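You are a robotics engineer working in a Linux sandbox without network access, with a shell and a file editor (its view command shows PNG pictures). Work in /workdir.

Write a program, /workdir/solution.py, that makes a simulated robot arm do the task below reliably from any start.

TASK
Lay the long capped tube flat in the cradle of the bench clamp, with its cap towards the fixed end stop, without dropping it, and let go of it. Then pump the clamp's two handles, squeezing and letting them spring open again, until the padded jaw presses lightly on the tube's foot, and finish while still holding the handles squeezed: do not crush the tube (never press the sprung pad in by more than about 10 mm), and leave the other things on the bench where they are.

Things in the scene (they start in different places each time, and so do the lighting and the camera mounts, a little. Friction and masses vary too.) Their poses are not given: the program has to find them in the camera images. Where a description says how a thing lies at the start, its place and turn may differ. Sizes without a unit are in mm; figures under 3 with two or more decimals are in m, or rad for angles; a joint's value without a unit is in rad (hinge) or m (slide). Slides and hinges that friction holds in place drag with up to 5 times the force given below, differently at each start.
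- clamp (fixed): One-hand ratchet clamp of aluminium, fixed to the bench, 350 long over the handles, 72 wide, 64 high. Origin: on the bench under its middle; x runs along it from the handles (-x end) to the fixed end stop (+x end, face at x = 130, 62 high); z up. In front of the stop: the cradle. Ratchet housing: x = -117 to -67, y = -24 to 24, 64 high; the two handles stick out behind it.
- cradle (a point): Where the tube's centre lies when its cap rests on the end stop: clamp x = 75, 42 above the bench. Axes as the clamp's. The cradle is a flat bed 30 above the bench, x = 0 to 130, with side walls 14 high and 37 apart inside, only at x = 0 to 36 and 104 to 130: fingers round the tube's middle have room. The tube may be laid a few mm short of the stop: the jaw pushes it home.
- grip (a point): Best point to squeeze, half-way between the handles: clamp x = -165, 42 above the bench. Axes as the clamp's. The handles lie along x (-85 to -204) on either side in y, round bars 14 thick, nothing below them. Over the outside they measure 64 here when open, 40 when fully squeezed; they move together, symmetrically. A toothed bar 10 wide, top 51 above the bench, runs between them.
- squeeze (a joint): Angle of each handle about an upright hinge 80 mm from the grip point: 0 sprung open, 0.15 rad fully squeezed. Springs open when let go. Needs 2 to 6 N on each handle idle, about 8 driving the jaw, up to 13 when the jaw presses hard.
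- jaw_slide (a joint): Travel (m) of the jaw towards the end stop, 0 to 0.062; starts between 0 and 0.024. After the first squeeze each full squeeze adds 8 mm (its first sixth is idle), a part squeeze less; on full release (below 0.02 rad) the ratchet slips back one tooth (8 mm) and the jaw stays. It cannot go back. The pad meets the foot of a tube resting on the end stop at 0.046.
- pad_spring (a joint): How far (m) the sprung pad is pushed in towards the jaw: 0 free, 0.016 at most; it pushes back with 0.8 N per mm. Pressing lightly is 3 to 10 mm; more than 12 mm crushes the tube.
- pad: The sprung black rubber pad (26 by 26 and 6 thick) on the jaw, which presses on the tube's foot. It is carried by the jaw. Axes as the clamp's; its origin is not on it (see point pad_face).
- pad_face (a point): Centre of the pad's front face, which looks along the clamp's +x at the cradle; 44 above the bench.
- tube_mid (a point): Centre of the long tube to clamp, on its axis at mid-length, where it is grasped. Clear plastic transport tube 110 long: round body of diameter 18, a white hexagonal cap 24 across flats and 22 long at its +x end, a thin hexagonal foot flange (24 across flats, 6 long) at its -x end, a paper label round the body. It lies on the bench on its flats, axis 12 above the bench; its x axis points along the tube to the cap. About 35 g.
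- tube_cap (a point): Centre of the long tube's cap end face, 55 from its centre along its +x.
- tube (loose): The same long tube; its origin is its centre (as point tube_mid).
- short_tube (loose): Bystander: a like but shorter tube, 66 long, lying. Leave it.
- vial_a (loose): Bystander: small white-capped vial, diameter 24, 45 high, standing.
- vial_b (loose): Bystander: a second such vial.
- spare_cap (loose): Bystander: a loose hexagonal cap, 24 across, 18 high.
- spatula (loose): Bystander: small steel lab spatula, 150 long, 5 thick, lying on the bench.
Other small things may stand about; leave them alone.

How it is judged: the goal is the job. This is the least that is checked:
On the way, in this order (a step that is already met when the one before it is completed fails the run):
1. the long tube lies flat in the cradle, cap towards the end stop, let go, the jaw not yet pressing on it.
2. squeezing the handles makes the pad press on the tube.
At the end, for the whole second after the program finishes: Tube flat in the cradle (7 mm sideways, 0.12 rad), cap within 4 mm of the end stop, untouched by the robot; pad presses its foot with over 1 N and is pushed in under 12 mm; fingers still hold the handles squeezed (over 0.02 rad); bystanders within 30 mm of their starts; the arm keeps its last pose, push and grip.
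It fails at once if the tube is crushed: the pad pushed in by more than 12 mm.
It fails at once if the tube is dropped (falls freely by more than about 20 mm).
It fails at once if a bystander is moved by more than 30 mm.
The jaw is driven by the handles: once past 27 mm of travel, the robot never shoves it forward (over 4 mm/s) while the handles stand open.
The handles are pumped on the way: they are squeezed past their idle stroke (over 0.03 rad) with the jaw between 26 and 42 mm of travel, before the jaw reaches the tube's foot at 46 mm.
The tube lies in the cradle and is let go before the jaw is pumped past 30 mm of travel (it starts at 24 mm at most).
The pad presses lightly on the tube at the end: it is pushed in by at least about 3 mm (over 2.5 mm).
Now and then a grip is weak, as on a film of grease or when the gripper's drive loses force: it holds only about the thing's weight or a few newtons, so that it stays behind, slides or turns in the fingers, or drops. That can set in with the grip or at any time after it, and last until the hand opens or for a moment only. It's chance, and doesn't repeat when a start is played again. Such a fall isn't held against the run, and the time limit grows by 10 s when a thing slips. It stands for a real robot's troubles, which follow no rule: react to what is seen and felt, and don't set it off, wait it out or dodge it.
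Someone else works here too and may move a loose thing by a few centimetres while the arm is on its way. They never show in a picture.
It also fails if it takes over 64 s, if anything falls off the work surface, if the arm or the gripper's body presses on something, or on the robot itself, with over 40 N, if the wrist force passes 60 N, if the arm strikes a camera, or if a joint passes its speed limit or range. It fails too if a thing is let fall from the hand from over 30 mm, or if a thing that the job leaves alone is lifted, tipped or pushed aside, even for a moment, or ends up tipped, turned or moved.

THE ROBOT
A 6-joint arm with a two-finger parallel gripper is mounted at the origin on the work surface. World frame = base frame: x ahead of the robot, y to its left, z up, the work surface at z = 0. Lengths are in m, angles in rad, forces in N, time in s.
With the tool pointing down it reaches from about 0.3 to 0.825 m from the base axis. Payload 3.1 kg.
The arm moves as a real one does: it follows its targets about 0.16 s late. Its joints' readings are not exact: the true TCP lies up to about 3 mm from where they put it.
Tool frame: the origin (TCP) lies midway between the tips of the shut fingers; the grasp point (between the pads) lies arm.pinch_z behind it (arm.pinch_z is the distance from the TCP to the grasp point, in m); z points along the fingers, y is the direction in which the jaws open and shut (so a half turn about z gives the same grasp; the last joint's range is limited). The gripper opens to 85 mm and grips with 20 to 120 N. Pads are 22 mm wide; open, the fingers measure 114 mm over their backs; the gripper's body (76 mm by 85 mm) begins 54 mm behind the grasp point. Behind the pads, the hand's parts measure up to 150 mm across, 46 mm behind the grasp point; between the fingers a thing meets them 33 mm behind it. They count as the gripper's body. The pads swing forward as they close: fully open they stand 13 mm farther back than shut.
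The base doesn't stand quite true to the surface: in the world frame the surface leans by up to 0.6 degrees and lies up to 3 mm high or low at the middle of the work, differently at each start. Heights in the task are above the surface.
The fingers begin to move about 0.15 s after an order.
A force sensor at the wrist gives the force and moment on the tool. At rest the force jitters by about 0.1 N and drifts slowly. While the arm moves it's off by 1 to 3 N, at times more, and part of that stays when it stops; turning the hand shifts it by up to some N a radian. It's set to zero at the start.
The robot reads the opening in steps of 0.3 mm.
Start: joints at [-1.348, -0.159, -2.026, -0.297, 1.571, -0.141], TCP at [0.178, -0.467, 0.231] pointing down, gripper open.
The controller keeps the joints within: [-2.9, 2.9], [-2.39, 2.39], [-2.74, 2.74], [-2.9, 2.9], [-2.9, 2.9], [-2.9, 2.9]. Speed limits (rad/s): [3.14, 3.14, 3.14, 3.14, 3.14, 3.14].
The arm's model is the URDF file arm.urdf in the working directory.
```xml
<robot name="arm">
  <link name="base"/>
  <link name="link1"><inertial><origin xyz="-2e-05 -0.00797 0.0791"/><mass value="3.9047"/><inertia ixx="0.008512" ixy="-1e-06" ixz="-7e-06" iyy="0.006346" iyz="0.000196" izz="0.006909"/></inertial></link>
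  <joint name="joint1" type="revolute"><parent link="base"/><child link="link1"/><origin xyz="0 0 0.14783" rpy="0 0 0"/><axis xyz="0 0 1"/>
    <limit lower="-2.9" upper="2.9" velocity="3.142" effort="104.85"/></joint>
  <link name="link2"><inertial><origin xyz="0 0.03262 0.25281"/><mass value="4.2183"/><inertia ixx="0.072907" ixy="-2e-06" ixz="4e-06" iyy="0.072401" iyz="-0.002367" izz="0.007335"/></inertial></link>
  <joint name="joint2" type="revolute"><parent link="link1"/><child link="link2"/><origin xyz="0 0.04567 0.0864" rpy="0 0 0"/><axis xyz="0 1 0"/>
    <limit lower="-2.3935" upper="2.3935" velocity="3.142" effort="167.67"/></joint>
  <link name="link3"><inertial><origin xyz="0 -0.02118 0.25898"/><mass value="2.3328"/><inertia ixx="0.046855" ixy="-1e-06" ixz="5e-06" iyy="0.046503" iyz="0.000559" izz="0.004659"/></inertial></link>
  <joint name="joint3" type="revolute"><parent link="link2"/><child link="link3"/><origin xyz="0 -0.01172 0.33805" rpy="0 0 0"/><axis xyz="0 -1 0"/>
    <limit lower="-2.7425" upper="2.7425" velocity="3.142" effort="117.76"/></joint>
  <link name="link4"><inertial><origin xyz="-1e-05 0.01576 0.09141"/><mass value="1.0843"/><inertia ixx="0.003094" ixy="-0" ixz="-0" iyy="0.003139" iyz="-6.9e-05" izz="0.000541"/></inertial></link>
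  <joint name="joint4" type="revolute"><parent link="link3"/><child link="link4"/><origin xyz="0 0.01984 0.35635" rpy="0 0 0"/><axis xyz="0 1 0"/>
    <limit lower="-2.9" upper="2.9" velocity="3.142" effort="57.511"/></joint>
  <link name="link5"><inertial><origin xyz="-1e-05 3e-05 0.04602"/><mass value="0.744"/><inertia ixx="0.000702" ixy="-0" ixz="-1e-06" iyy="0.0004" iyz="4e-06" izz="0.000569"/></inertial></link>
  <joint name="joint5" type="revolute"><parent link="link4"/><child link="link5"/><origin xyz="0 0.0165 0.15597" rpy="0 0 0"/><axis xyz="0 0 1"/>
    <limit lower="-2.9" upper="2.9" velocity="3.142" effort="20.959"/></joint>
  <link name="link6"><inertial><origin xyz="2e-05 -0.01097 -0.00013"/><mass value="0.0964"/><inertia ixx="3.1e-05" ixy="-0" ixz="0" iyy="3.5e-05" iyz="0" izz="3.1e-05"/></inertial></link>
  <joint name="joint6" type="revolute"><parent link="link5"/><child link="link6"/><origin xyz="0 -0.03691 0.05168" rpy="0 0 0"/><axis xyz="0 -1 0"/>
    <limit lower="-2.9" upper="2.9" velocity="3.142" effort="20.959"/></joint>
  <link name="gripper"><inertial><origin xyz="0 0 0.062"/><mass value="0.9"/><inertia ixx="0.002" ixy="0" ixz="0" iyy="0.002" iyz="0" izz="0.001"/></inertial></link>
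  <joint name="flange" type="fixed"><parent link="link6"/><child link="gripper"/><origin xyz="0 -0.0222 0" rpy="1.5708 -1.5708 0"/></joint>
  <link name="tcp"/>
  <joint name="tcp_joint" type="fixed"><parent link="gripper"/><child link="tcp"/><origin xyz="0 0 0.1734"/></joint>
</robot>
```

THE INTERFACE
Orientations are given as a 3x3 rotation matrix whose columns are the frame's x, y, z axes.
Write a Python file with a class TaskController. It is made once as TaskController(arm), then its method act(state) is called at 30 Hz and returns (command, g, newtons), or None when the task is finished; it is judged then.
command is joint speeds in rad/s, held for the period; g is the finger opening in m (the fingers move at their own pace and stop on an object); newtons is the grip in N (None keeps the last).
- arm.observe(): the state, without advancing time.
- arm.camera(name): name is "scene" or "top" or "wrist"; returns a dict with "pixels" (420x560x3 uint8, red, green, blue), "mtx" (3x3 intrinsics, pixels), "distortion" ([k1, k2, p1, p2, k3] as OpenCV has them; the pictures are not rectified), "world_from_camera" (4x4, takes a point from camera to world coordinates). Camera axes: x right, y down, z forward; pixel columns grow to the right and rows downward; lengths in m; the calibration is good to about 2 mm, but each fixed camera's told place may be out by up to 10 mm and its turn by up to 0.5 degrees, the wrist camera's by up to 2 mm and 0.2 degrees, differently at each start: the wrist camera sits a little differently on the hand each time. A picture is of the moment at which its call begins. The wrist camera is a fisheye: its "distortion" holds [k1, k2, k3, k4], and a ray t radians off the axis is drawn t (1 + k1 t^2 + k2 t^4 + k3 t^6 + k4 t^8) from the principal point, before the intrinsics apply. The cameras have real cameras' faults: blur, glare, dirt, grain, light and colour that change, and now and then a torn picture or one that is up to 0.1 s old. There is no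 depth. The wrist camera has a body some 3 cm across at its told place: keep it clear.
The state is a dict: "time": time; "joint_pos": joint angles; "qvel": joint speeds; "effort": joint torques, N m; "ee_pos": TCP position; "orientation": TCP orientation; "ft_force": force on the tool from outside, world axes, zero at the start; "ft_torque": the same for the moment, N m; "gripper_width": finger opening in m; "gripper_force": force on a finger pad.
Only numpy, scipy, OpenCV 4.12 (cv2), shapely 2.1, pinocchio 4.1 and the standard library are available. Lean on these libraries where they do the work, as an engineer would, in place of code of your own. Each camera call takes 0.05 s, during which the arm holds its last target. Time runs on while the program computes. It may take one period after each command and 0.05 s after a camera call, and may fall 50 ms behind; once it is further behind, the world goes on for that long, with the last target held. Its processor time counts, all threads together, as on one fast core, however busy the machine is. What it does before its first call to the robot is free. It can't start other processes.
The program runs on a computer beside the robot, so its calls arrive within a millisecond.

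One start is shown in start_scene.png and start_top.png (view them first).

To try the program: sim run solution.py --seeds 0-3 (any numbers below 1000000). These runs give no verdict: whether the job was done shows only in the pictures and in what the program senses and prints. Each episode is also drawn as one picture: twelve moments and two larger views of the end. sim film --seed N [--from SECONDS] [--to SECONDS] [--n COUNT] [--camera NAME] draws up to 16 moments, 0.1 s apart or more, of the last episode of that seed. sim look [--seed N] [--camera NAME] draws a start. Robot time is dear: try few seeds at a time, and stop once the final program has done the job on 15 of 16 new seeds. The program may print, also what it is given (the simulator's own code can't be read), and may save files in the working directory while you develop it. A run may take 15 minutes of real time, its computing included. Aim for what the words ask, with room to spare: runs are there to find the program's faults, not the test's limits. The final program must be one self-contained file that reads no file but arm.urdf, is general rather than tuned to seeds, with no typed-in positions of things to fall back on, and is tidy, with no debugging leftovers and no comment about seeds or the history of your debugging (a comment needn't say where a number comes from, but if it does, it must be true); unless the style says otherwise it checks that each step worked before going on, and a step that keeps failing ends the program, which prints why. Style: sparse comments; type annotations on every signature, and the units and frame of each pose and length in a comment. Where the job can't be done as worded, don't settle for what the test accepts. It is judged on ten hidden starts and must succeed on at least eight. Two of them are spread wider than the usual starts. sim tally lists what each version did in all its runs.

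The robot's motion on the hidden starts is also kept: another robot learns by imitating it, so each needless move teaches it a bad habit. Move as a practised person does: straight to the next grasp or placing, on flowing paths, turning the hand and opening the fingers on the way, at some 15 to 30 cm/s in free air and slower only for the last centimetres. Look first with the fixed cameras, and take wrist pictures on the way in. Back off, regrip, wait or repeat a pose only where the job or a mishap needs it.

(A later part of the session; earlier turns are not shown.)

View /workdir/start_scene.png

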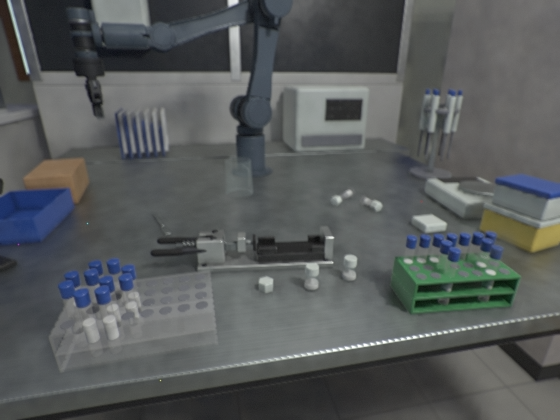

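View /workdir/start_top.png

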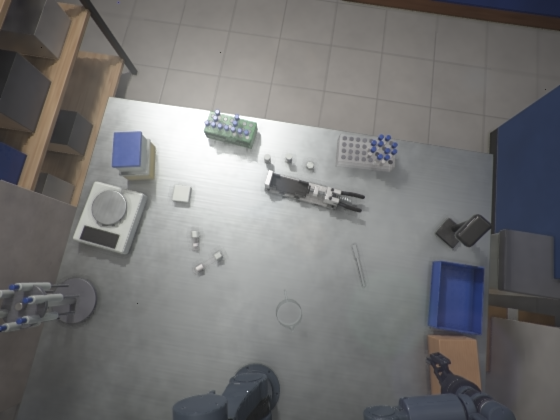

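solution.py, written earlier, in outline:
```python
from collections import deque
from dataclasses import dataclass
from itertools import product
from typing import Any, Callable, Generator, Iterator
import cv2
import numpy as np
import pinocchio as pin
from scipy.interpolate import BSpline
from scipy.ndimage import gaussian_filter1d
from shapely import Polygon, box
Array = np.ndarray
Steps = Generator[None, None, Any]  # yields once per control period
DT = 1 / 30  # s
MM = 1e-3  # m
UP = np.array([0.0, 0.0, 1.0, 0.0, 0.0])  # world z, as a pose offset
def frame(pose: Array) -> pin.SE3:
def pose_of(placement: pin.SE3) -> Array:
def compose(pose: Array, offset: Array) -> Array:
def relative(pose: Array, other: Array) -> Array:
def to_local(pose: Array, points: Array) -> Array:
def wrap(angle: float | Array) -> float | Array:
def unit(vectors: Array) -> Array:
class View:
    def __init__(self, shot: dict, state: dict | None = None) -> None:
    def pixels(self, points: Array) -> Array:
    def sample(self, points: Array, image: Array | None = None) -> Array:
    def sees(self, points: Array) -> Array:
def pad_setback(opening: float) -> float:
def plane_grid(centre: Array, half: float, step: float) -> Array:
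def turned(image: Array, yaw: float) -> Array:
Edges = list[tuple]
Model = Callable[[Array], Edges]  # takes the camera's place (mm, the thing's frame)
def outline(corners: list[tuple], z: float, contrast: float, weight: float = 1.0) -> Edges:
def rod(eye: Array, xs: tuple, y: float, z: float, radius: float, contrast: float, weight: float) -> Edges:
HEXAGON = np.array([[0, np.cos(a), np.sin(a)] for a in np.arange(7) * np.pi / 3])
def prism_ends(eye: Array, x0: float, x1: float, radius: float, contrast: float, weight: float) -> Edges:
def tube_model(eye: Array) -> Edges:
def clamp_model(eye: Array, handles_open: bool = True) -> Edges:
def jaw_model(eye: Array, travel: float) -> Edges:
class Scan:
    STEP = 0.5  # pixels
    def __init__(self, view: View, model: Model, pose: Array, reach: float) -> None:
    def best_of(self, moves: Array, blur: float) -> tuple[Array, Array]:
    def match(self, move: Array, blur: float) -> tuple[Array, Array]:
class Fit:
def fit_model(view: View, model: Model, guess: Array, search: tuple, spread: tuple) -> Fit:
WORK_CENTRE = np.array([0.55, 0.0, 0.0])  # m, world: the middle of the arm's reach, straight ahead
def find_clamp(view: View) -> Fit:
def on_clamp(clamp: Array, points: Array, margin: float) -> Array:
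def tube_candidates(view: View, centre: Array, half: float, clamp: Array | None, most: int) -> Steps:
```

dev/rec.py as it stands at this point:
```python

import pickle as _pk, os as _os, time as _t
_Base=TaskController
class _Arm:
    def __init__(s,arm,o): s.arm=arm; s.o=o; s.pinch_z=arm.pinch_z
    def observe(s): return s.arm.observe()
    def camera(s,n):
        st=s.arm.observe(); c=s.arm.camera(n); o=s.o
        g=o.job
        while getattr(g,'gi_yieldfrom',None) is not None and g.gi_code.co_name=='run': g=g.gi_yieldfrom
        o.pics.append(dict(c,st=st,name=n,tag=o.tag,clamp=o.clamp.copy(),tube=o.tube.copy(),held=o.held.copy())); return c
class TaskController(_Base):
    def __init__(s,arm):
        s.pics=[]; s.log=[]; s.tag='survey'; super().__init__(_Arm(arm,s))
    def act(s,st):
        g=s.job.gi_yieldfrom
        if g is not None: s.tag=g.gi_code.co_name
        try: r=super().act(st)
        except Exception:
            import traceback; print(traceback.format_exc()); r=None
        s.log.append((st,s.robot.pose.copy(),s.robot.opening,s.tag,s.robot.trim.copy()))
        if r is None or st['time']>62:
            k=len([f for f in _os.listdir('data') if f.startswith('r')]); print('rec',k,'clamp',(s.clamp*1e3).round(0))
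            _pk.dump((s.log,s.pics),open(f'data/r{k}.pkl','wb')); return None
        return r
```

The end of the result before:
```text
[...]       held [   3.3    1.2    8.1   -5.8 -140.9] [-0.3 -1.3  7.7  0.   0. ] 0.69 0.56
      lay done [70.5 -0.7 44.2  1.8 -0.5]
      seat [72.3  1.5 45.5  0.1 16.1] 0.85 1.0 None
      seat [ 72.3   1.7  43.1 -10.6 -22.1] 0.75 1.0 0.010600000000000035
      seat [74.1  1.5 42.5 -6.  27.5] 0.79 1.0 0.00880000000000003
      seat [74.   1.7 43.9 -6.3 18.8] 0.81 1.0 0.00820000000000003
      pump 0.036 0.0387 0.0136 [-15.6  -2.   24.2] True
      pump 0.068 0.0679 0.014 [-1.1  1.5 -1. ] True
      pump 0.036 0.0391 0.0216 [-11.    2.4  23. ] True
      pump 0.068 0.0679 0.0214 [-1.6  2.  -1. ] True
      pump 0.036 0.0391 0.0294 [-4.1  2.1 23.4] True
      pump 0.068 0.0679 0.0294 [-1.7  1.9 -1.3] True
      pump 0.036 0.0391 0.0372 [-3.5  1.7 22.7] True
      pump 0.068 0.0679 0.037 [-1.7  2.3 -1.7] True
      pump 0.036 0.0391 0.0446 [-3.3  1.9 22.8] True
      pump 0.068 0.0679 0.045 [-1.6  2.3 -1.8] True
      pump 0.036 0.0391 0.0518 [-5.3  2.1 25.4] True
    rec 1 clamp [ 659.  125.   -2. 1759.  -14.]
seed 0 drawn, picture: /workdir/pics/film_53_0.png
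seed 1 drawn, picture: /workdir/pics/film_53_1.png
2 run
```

```bash
cd /workdir; cat > dev/show.py <<'E'
import sys,pickle;sys.path.insert(0,'.')
from solution import *
np.set_printoptions(precision=1,suppress=True,linewidth=170)
k=sys.argv[1]; log,pics=pickle.load(open(f'data/r{k}.pkl','rb'))
if sys.argv[2]=='log':
    a,b,n=float(sys.argv[3]),float(sys.argv[4]),int(sys.argv[5])
    for st,p,o,tag,tr in [l for l in log if a<l[0]['time']<b][::n]:
        print('%.2f'%st['time'],tag,p*1e3,(st['ee_pos']-p[:3])*1e3,'o%.1f w%.1f f%.1f'%(o*1e3,st['gripper_width']*1e3,st['gripper_force']),st['ft_force']@st['orientation'])
else:
    W=[c for c in pics if c['name']=='wrist']
    if len(sys.argv)>3: W=[c for c in W if float(sys.argv[3])<c['st']['time']<float(sys.argv[4])]
    if len(W)>20: W=[W[int(i)] for i in np.linspace(0,len(W)-1,20)]
    T=[]
    for c in W:
        im=np.ascontiguousarray(c['pixels'][:320,110:450,::-1]); im=cv2.resize(im,None,fx=1.15,fy=1.15)
        cv2.putText(im,'%.2f %s'%(c['st']['time'],c['tag']),(5,360),0,.6,(0,255,255),1); T.append(im)
    while len(T)%5: T.append(T[0]*0)
    cv2.imwrite('pics/a.png',np.vstack([np.hstack(T[i:i+5]) for i in range(0,len(T),5)]))
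E
python3 dev/show.py 0 log 3.6 8.6 2;python3 dev/show.py 0 log 10.3 14.5 1 | cut -d']' -f2-; python3 dev/show.py 0 pic
```

View /workdir/pics/a.png

View /workdir/pics/film_53_0.png

```text
3.62 pick [536.1 140.1 145.6 870.5  -0.3] [-13.9 -16.7  22.5] o40.0 w40.1 f0.0 [-3.8 -0.6  1.4]
3.68 pick [541.4 148.9 130.7 883.9  -0.4] [-13.6 -15.1  31.5] o40.0 w40.1 f0.0 [-3.  -0.3 -1.2]
3.75 pick [545.3 155.1 113.8 893.4  -0.5] [-11.1 -12.1  38.7] o40.0 w40.1 f0.0 [-2.9  0.1 -0.6]
3.87 pick [547.7 158.8  96.  899.4  -0.6] [-5.8 -1.9 32.2] o40.0 w40.1 f0.0 [-1.5  0.3  1.5]
3.93 pick [549.1 160.7  78.  902.8  -0.8] [-4.3  0.8 39.1] o40.0 w40.1 f0.0 [-2.6 -0.9  0.1]
4.00 pick [549.8 161.4  62.5 904.4  -0.9] [-1.   3.7 42.4] o40.0 w40.1 f0.0 [-2.9 -1.3 -0.1]
4.07 pick [550.1 161.6  49.9 905.2  -1. ] [ 2.5  5.5 40.9] o40.0 w40.1 f0.0 [-2.7  0.4 -1.9]
4.18 pick [550.3 161.6  39.8 905.5  -1.1] [ 2.5  5.6 23.4] o40.0 w40.1 f0.0 [-3.7  0.8  1.7]
4.25 pick [550.4 161.3  31.4 905.7  -1.2] [ 2.5  5.9 22. ] o40.0 w40.1 f0.0 [-3.2  0.2 -0.6]
4.32 pick [550.4 161.   24.8 905.8  -1.3] [ 2.6  6.2 19.8] o40.0 w40.1 f0.0 [-2.7 -0.  -0.3]
4.38 pick [550.5 160.8  18.9 905.9  -1.3] [ 1.5  6.2 16.2] o40.0 w40.1 f0.0 [-3.  -1.2  0.4]
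4.50 pick [550.5 160.6  14.6 906.   -1.6] [0.2 4.8 7.8] o40.0 w40.1 f0.0 [-3.  -0.4  0.7]
4.57 pick [550.6 160.4   9.9 906.   -2. ] [0.7 3.2 7.9] o40.0 w40.1 f0.0 [-2.3  0.   0.1]
4.63 pick [550.7 160.3   6.4 906.1  -2.4] [0.6 1.3 6.2] o40.0 w40.1 f0.0 [-2.6 -0.   0.2]
4.70 pick [550.7 160.3   6.3 906.1  -2.5] [ 0.6 -0.6  1.4] o0.0 w40.1 f0.0 [-3.4  0.  -0.1]
4.77 pick [550.7 160.3   6.3 906.1  -2.5] [ 0.3 -2.1 -2.6] o0.0 w40.1 f0.0 [-3.7 -0.1  0.5]
4.83 pick [550.7 160.3   6.3 906.1  -2.5] [ 0.5 -2.8 -4. ] o0.0 w40.1 f1.1 [-2.9 -2.1 -1.8]
4.90 pick [550.7 160.3   6.3 906.1  -2.5] [ 1.3 -2.4 -3.3] o0.0 w34.1 f1.2 [-2.  -1.6 -3.9]
4.97 pick [550.7 160.3   6.3 906.1  -2.5] [ 1.6 -1.5 -2.7] o0.0 w24.2 f7.0 [  3.4  -9.  -13.1]
5.03 pick [550.7 160.3   7.2 906.1  -2.5] [ 1.9 -1.4 -3.2] o0.0 w16.6 f41.6 [ -0.3  -5.9 -12.8]
5.10 lay [550.7 160.3  11.7 906.1  -2.5] [ 1.9 -1.4 -7.7] o0.0 w16.6 f42.8 [  0.2  -5.5 -13.4]
5.17 lay [550.7 160.2  19.7 906.1  -2.5] [  1.5  -2.2 -15.5] o0.0 w16.6 f40.4 [-0.5 -0.4 -3.1]
5.23 lay [550.8 160.2  31.2 906.4  -2.5] [ -0.6  -3.5 -26.4] o0.0 w16.6 f39.0 [-3.4  0.3  1.7]
5.30 lay [551.  159.8  46.3 907.5  -2.5] [ -1.7  -3.8 -35.8] o0.0 w16.6 f39.0 [-3.   0.5  1.8]
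5.37 lay [551.9 158.5  64.5 911.3  -2.5] [ -3.   -2.6 -44.2] o0.0 w16.6 f39.0 [-2.8 -0.2  0.7]
5.43 lay [554.  155.2  82.2 921.6  -2.4] [ -6.9   0.4 -50.3] o0.0 w16.6 f39.0 [-3.4 -0.5  1.6]
5.50 lay [557.8 149.5  95.4 939.   -2.3] [-10.4   6.2 -48.2] o0.0 w16.6 f39.0 [-4.2 -0.7  1. ]
5.57 lay [563.1 141.4 104.9 963.7  -2.2] [-13.2  14.7 -39.7] o0.0 w16.6 f39.0 [-3.3 -0.9 -0.8]
5.63 lay [570.8 129.7 112.3 999.7  -2. ] [-17.   23.2 -31.1] o0.0 w16.6 f39.0 [-2.9 -1.6 -0.4]
5.70 lay [ 580.   115.6  117.3 1043.1   -1.8] [-21.3  31.1 -23.4] o0.0 w16.6 f39.0 [-2.7 -1.  -0.9]
5.77 lay [ 589.5  101.1  120.3 1087.5   -1.6] [-24.1  36.  -16.5] o0.0 w16.6 f39.0 [-2.8  0.  -0.4]
5.83 lay [ 599.1   86.4  122.  1132.4   -1.4] [-25.4  38.3 -10.8] o0.0 w16.6 f39.0 [-2.8  0.3  0.6]
5.90 lay [ 608.8   71.8  122.6 1177.5   -1.2] [-25.6  39.2  -4. ] o0.0 w16.6 f39.0 [-4.1  0.  -1.4]
5.97 lay [ 618.5   57.1  122.2 1222.7   -1. ] [-25.   39.4   1.5] o0.0 w16.6 f39.0 [-2.3  0.7 -1.9]
6.08 lay [ 628.1   42.5  120.8 1267.8   -0.7] [-18.8  28.1   4.4] o0.0 w16.6 f39.0 [-2.1 -0.1  0.4]
6.15 lay [ 637.8   28.1  118.  1312.6   -0.5] [-21.5  28.3   6.9] o0.0 w16.6 f39.0 [-3.3 -1.3 -0.4]
6.22 lay [ 645.8   16.3  113.4 1349.9   -0.3] [-21.6  27.1  10.4] o0.0 w16.6 f39.0 [-4.8 -0.7 -0.5]
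6.33 lay [ 651.3    8.6  106.7 1375.1   -0.2] [-13.   13.3  12. ] o0.0 w16.6 f39.0 [-3.8 -0.7 -0.4]
6.40 lay [ 654.     5.2   98.9 1387.2   -0.2] [-10.6   6.3  16.3] o0.0 w16.6 f39.0 [-2.9 -1.1  0.3]
6.47 lay [ 655.     4.9   88.7 1391.2   -0.2] [-7.5  1.  21. ] o0.0 w16.6 f39.0 [-3.5 -1.2 -0. ]
6.58 lay [ 655.4    6.1   77.5 1391.2   -0.2] [-2.6 -7.7 19.2] o0.0 w16.6 f39.0 [-4.2 -0.9  1. ]
6.65 lay [ 655.7    7.3   68.5 1390.9   -0.2] [-0.7 -8.5 22.1] o0.0 w16.6 f39.0 [-3.  -0.5  0.3]
6.72 lay [ 656.     8.3   61.4 1390.7   -0.2] [ 1.7 -8.6 22.7] o0.0 w16.6 f39.0 [-3.5 -0.4 -0.6]
6.83 lay [ 656.1    9.2   55.7 1388.9   -0.2] [ 4.7 -7.1 16. ] o0.0 w16.6 f39.0 [-3.4 -0.1  0.1]
6.90 lay [ 656.2   10.1   51.1 1386.6   -0.2] [ 4.9 -5.4 15.2] o0.0 w16.6 f39.0 [-3.4 -1.1 -0.8]
6.97 lay [ 656.3   10.8   47.2 1384.6   -0.2] [ 4.3 -3.2 13.1] o0.0 w16.6 f39.0 [-3.2 -0.9  0. ]
7.08 lay [ 656.3   11.5   43.9 1383.4   -0.2] [2.1 0.9 5.9] o0.0 w16.6 f39.0 [-2.9 -0.9  0.6]
7.15 lay [ 656.4   12.    40.9 1382.6   -0.2] [1.4 2.6 5.5] o0.0 w16.6 f39.0 [-2.7 -0.9 -0.1]
7.22 lay [ 656.5   12.6   37.4 1382.2   -0.2] [1.1 4.  6.1] o0.0 w16.6 f39.0 [-2.8 -1.1  0.2]
7.28 lay [ 656.6   13.2   33.7 1382.1   -0.2] [0.6 4.4 6.8] o0.0 w16.6 f39.1 [-6.5 -1.5 -1.2]
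7.35 lay [ 656.6   13.5   32.1 1382.1   -0.2] [0.3 3.5 4.9] o0.0 w16.6 f39.0 [-3.2 -0.5 -0.2]
7.42 lay [ 656.6   13.5   33.3 1382.1   -0.2] [-0.2  3.4  0. ] o40.0 w16.6 f42.5 [-3.6 -2.1 -4. ]
7.48 lay [ 656.6   13.5   33.3 1382.1   -0.2] [ 0.7  3.5 -0. ] o40.0 w16.6 f41.2 [-3.9 -5.3 -5.7]
7.55 lay [ 656.6   13.5   33.3 1382.1   -0.2] [ 0.9  3.5 -0. ] o40.0 w16.6 f43.7 [ -4.3  -8.  -11. ]
7.62 lay [ 656.6   13.5   33.3 1382.1   -0.2] [ 1.   3.4 -0.3] o40.0 w22.5 f1.2 [-3.1  0.3 -2.6]
7.68 go_to_handles [ 656.6   13.5   35.9 1382.1   -0.2] [ 0.5  3.5 -3.6] o40.0 w32.1 f0.0 [-3.2 -1.3 -0.5]
7.75 go_to_handles [ 656.6   13.5   42.1 1382.1   -0.2] [ -0.2   3.4 -10.5] o40.0 w39.7 f0.0 [-3.  -1.3  0.4]
7.82 go_to_handles [ 656.6   13.4   51.9 1382.1   -0.2] [ -0.7   3.3 -20.5] o40.0 w40.1 f2.6 [-2.1  2.1 -4.6]
7.88 go_to_handles [ 656.5   12.6   65.2 1382.1   -0.2] [ -3.    3.7 -32.9] o40.0 w40.1 f0.0 [-2.6 -0.5  1.1]
7.95 go_to_handles [ 655.9    9.6   79.1 1382.1   -0.2] [ -3.9   5.7 -40.2] o40.0 w40.1 f0.0 [-2.7 -1.1  0.6]
8.02 go_to_handles [ 654.7    3.7   87.9 1382.1   -0.2] [ -3.4  10.3 -38.1] o40.0 w40.1 f0.0 [-3.6 -1.3  1.2]
8.08 go_to_handles [ 652.8   -5.7   93.8 1382.1   -0.2] [ -0.8  17.9 -30.3] o40.0 w40.1 f0.0 [-2.1 -1.1 -0.4]
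8.20 go_to_handles [ 650.   -19.6   97.8 1382.1   -0.2] [  2.6  22.7 -14.6] o80.0 w40.1 f0.0 [-3.  -1.7 -0.9]
8.27 go_to_handles [ 646.5  -37.1  100.4 1382.1   -0.1] [  5.5  33.2 -10.7] o80.0 w40.1 f0.0 [-1.9 -0.7  0. ]
8.33 go_to_handles [ 642.8  -55.3  102.  1382.1   -0.1] [ 8.4 40.4 -6.2] o80.0 w41.4 f0.0 [-3.  -0.8 -0.1]
8.40 go_to_handles [ 639.1  -73.6  102.9 1382.1   -0.1] [12.1 42.4  0. ] o80.0 w50.6 f0.0 [-3.  -0.1 -1.7]
8.47 go_to_handles [ 635.5  -91.8  103.2 1382.3   -0.1] [13.5 43.   4. ] o80.0 w60.6 f0.0 [-3.2 -1.4 -0.8]
8.58 go_to_handles [ 631.9 -109.9  103.1 1382.8   -0.1] [10.1 29.9  5.3] o80.0 w76.8 f0.0 [-3.  -0.8  0.7]
 [ 0.5  3.7 -3. ] o36.0 w69.8 f0.0 [-3.3 -0.9  0. ]
 [ 0.4  3.7 -3. ] o36.0 w65.2 f1.4 [-2.6 -2.  -1.7]
 [-0.2  3.6 -3.2] o36.0 w60.2 f11.6 [ -1.8 -16.1 -14.5]
 [-0.2  3.1 -2.5] o36.0 w55.3 f13.2 [ -0.4 -20.8 -17.1]
 [-0.3  2.5 -2.3] o36.0 w50.3 f14.1 [ -0.8 -20.2 -17.5]
 [-0.4  2.1 -2.1] o36.0 w45.3 f15.2 [  1.  -21.9 -21.7]
 [-0.4  1.8 -1.8] o36.0 w40.1 f16.0 [ -0.9 -22.1 -18.4]
 [-0.5  1.7 -1.8] o36.0 w38.7 f23.5 [  0.7 -22.8 -19.9]
 [-0.5  1.7 -1.8] o36.0 w38.7 f23.6 [ -0.2 -22.8 -19.2]
 [-0.5  1.7 -1.8] o36.0 w38.7 f23.6 [  0.5 -23.1 -19.9]
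 [-0.4  1.7 -1.8] o36.0 w38.7 f23.7 [  0.1 -23.  -19.8]
 [-0.4  1.7 -1.8] o36.0 w38.7 f23.6 [  0.4 -23.  -19.8]
 [-0.5  1.7 -1.8] o36.0 w38.7 f23.7 [  0.2 -23.  -19.8]
 [-0.4  1.7 -1.8] o36.0 w38.7 f23.6 [  0.3 -23.2 -19.8]
 [-0.4  1.7 -1.8] o68.0 w38.7 f23.6 [  0.1 -23.1 -19.8]
 [-0.5  1.7 -1.8] o68.0 w38.7 f23.7 [  0.2 -23.  -19.7]
 [-0.5  1.7 -1.8] o68.0 w38.7 f23.6 [  0.4 -23.  -19.9]
 [-0.4  1.7 -1.8] o68.0 w38.7 f23.7 [  0.1 -23.  -19.7]
 [-0.5  1.7 -1.8] o68.0 w38.7 f23.6 [  0.4 -23.1 -19.8]
 [-0.4  1.7 -1.9] o68.0 w40.1 f4.9 [ -2.3 -11.2  -6.8]
 [-0.5  2.1 -2.9] o68.0 w44.7 f0.0 [-3.3  0.2  0.6]
 [-0.7  2.2 -3. ] o68.0 w49.7 f0.0 [-3.1 -1.   1.5]
 [-0.2  2.1 -2.1] o68.0 w54.6 f0.0 [-3.4 -1.6 -0.6]
 [ 0.1  2.1 -1.9] o68.0 w59.2 f0.0 [-3.6  0.5 -1.3]
 [-0.5  2.4 -2.9] o68.0 w64.2 f0.0 [-2.8 -2.4  1.1]
 [-0.5  2.4 -2.9] o68.0 w67.5 f0.0 [-2.8 -1.6  1.3]
 [ 0.   2.1 -2.1] o68.0 w67.9 f0.0 [-2.8 -0.5 -0.9]
 [-0.   2.2 -2.1] o68.0 w67.9 f0.0 [-3.2 -1.2 -1. ]
 [-0.5  2.4 -2.8] o68.0 w67.9 f0.0 [-3.4 -0.9  0.1]
 [-0.7  2.5 -3. ] o68.0 w67.9 f0.0 [-3.1 -1.6  1. ]
 [-0.4  2.3 -2.5] o68.0 w67.9 f0.0 [-3.3 -1.  -0.4]
 [-0.3  2.4 -2.4] o68.0 w67.9 f0.0 [-3.2 -0.6 -0.8]
 [-0.6  2.5 -2.9] o68.0 w67.9 f0.0 [-3.  -1.1  0.8]
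 [-0.7  2.5 -3. ] o68.0 w67.9 f0.0 [-3.1 -1.2  0.9]
 [-0.4  2.3 -2.5] o36.0 w67.9 f0.0 [-3.2 -0.8  0.1]
 [-0.6  2.5 -3. ] o36.0 w67.9 f0.0 [-3.  -1.2  0.7]
 [-0.5  2.4 -2.7] o36.0 w67.9 f0.0 [-3.3 -1.1  0. ]
 [-0.4  2.4 -2.5] o36.0 w67.9 f0.0 [-3.  -0.8 -0.7]
 [-0.5  2.4 -2.7] o36.0 w67.9 f0.0 [-3.2 -0.9 -0.3]
 [-0.6  2.5 -2.9] o36.0 w66.5 f0.0 [-3.1 -1.1  0.5]
 [-0.6  2.2 -2.6] o36.0 w62.2 f6.3 [-2.4 -5.7 -8.2]
 [-0.5  1.8 -1.7] o36.0 w57.6 f12.0 [ -2.5 -14.4 -13.9]
 [-0.5  1.4 -0.8] o36.0 w52.6 f13.4 [ -1.5 -19.5 -15.8]
 [-0.5  1.  -0.3] o36.0 w47.7 f14.5 [ -3.  -22.2 -21.2]
 [-0.5  0.8  0.2] o36.0 w42.7 f15.3 [ -3.  -24.2 -21.1]
 [-0.6  0.7  0.4] o36.0 w38.7 f23.5 [ -3.  -25.  -20.2]
 [-0.5  0.7  0.4] o36.0 w38.7 f23.4 [ -3.3 -24.6 -20.2]
 [-0.6  0.7  0.4] o36.0 w38.7 f23.2 [ -3.1 -23.9 -19. ]
 [-0.6  0.7  0.4] o36.0 w38.7 f23.1 [ -3.4 -23.8 -18.8]
 [-0.6  0.7  0.4] o36.0 w38.7 f23.1 [ -3.3 -24.  -19. ]
 [-0.5  0.7  0.4] o36.0 w38.7 f23.1 [ -3.4 -23.9 -19.1]
 [-0.6  0.7  0.4] o36.0 w38.7 f23.1 [ -3.2 -23.7 -19. ]
 [-0.6  0.7  0.4] o36.0 w38.7 f23.1 [ -3.4 -23.8 -19. ]
 [-0.5  0.7  0.4] o36.0 w38.7 f23.1 [ -3.3 -23.9 -19.1]
 [-0.6  0.7  0.4] o68.0 w38.7 f23.1 [ -3.3 -24.  -19. ]
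 [-0.5  0.7  0.5] o68.0 w38.7 f23.1 [ -3.3 -23.9 -18.9]
 [-0.6  0.7  0.4] o68.0 w38.7 f23.1 [ -3.2 -23.7 -19.1]
 [-0.6  0.7  0.4] o68.0 w38.7 f23.1 [ -3.3 -23.7 -19. ]
 [-0.5  0.7  0.5] o68.0 w38.7 f23.1 [ -3.3 -23.9 -19.1]
 [-0.4  0.7  0.4] o68.0 w40.1 f5.4 [ -4.8 -12.3  -7.2]
 [-0.3  1.5 -0.5] o68.0 w44.7 f0.0 [-2.7 -0.4  0.5]
 [-0.2  2.2 -0.6] o68.0 w49.7 f0.0 [-2.7 -1.4  1.1]
 [0.4 2.7 0.2] o68.0 w54.3 f0.0 [-2.3 -1.8 -0.8]
 [0.9 3.2 0.4] o68.0 w59.2 f0.0 [-2.7 -0.  -1. ]
 [ 0.6  4.  -0.4] o68.0 w64.2 f0.0 [-2.5 -1.5  0.6]
 [ 0.8  4.5 -0.4] o68.0 w67.5 f0.0 [-2.8 -1.3  0.4]
 [1.3 4.8 0.3] o68.0 w67.9 f0.0 [-3.4 -0.9 -0.6]
 [1.4 5.2 0.2] o68.0 w67.9 f0.0 [-3.4 -0.9 -0.6]
 [ 1.3  5.7 -0.3] o68.0 w67.9 f0.0 [-3.2 -1.1  0.5]
 [ 1.4  6.1 -0.3] o68.0 w67.9 f0.0 [-3.  -1.4  0.5]
 [1.8 6.2 0.2] o68.0 w67.9 f0.0 [-2.9 -0.9 -0.6]
 [2.  6.4 0.3] o68.0 w67.9 f0.0 [-3.1 -0.7 -0.6]
 [ 1.8  6.7 -0. ] o68.0 w67.9 f0.0 [-3.1 -1.3  0.4]
 [2.  6.8 0.1] o68.0 w67.9 f0.0 [-3.  -0.8  0.2]
 [2.1 6.8 0.3] o36.0 w67.9 f0.0 [-3.1 -1.  -0.3]
 [2. 7. 0.] o36.0 w67.9 f0.0 [-3.1 -0.8  0.3]
 [2.1 6.9 0.2] o36.0 w67.9 f0.0 [-3.3 -0.8 -0.2]
 [2.2 6.9 0.3] o36.0 w67.9 f0.0 [-3.  -0.7 -0.3]
 [2.3 6.9 0.3] o36.0 w67.9 f0.1 [-3.  -1.2  0.1]
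 [2.  6.7 0.3] o36.0 w66.5 f3.6 [-2.1 -7.3 -4.2]
 [1.8 6.3 0.4] o36.0 w62.2 f6.9 [ -1.8 -14.9  -9.6]
 [1.2 5.9 0.3] o36.0 w57.6 f11.2 [ -0.3 -24.9 -16. ]
 [ 0.7  5.4 -0.2] o36.0 w52.6 f12.4 [ -0.1 -25.5 -15.5]
 [ 0.2  4.8 -0.5] o36.0 w47.7 f15.0 [  1.4 -27.1 -16.2]
 [0.3 4.4 0. ] o36.0 w42.7 f15.9 [  3.2 -31.8 -21.1]
 [0.2 4.3 0.2] o36.0 w39.1 f23.3 [ -0.3 -34.2 -20.8]
 [0.2 4.3 0.1] o36.0 w39.1 f23.3 [  3.4 -33.8 -23.4]
 [0.2 4.3 0.1] o36.0 w39.1 f23.4 [  2.2 -33.9 -22.8]
 [0.2 4.3 0.1] o36.0 w39.1 f23.3 [  1.8 -33.8 -22.1]
 [0.2 4.3 0.1] o36.0 w39.1 f23.2 [  2.4 -33.8 -22.3]
 [0.3 4.3 0.2] o36.0 w39.1 f23.3 [  1.9 -33.8 -22.4]
 [0.2 4.3 0.2] o36.0 w39.1 f23.2 [  2.4 -33.7 -22.3]
 [0.2 4.3 0.1] o36.0 w39.1 f23.3 [  1.8 -33.7 -22.3]
 [0.2 4.3 0.1] o36.0 w39.1 f23.2 [  2.3 -33.7 -22.4]
 [0.2 4.3 0.1] o68.0 w39.1 f23.3 [  1.9 -33.7 -22.2]
 [0.2 4.3 0.1] o68.0 w39.1 f23.2 [  2.  -33.6 -22.4]
 [0.2 4.3 0.2] o68.0 w39.1 f23.2 [  2.1 -33.7 -22.4]
 [0.2 4.3 0.1] o68.0 w39.1 f23.2 [  1.9 -33.8 -22.3]
 [0.2 4.3 0.1] o68.0 w39.1 f23.2 [  2.  -33.8 -22.3]
 [0.5 4.3 0.1] o68.0 w40.4 f7.6 [ -1.  -17.9  -9.8]
 [ 0.8  4.3 -0.3] o68.0 w45.0 f0.0 [-3.1 -0.3  0.9]
 [0.9 4.2 0.1] o68.0 w50.0 f0.0 [-3.2 -1.6  0.1]
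 [1.3 4.2 0.6] o68.0 w54.6 f0.0 [-3.  -1.7 -0.9]
 [1.3 4.2 0.5] o68.0 w59.6 f0.0 [-2.9 -0.6 -0.7]
 [1.1 4.3 0.2] o68.0 w64.5 f0.0 [-2.8 -1.7  0.5]
 [1.2 4.2 0.3] o68.0 w67.5 f0.0 [-2.8 -1.   0. ]
 [1.4 4.1 0.7] o68.0 w67.9 f0.0 [-3.  -0.9 -0.9]
 [1.3 4.2 0.5] o68.0 w67.9 f0.0 [-2.9 -1.1 -0.1]
 [1.1 4.3 0.2] o68.0 w67.9 f0.0 [-2.8 -1.1  0.3]
 [1.2 4.2 0.3] o68.0 w67.9 f0.0 [-2.9 -1.   0.2]
 [1.3 4.2 0.6] o68.0 w67.9 f0.0 [-3.1 -0.9 -0.5]
 [1.3 4.2 0.5] o68.0 w67.9 f0.0 [-3.3 -1.  -0.2]
 [1.1 4.3 0.2] o68.0 w67.9 f0.0 [-2.8 -1.1  0.4]
 [1.2 4.2 0.3] o68.0 w67.9 f0.0 [-3. -1. -0.]
 [1.3 4.2 0.6] o36.0 w67.9 f0.0 [-3.1 -1.  -0.4]
 [1.2 4.2 0.3] o36.0 w67.9 f0.0 [-3.1 -1.1  0.3]
 [1.3 4.2 0.5] o36.0 w67.9 f0.0 [-3.1 -0.9 -0.2]
```

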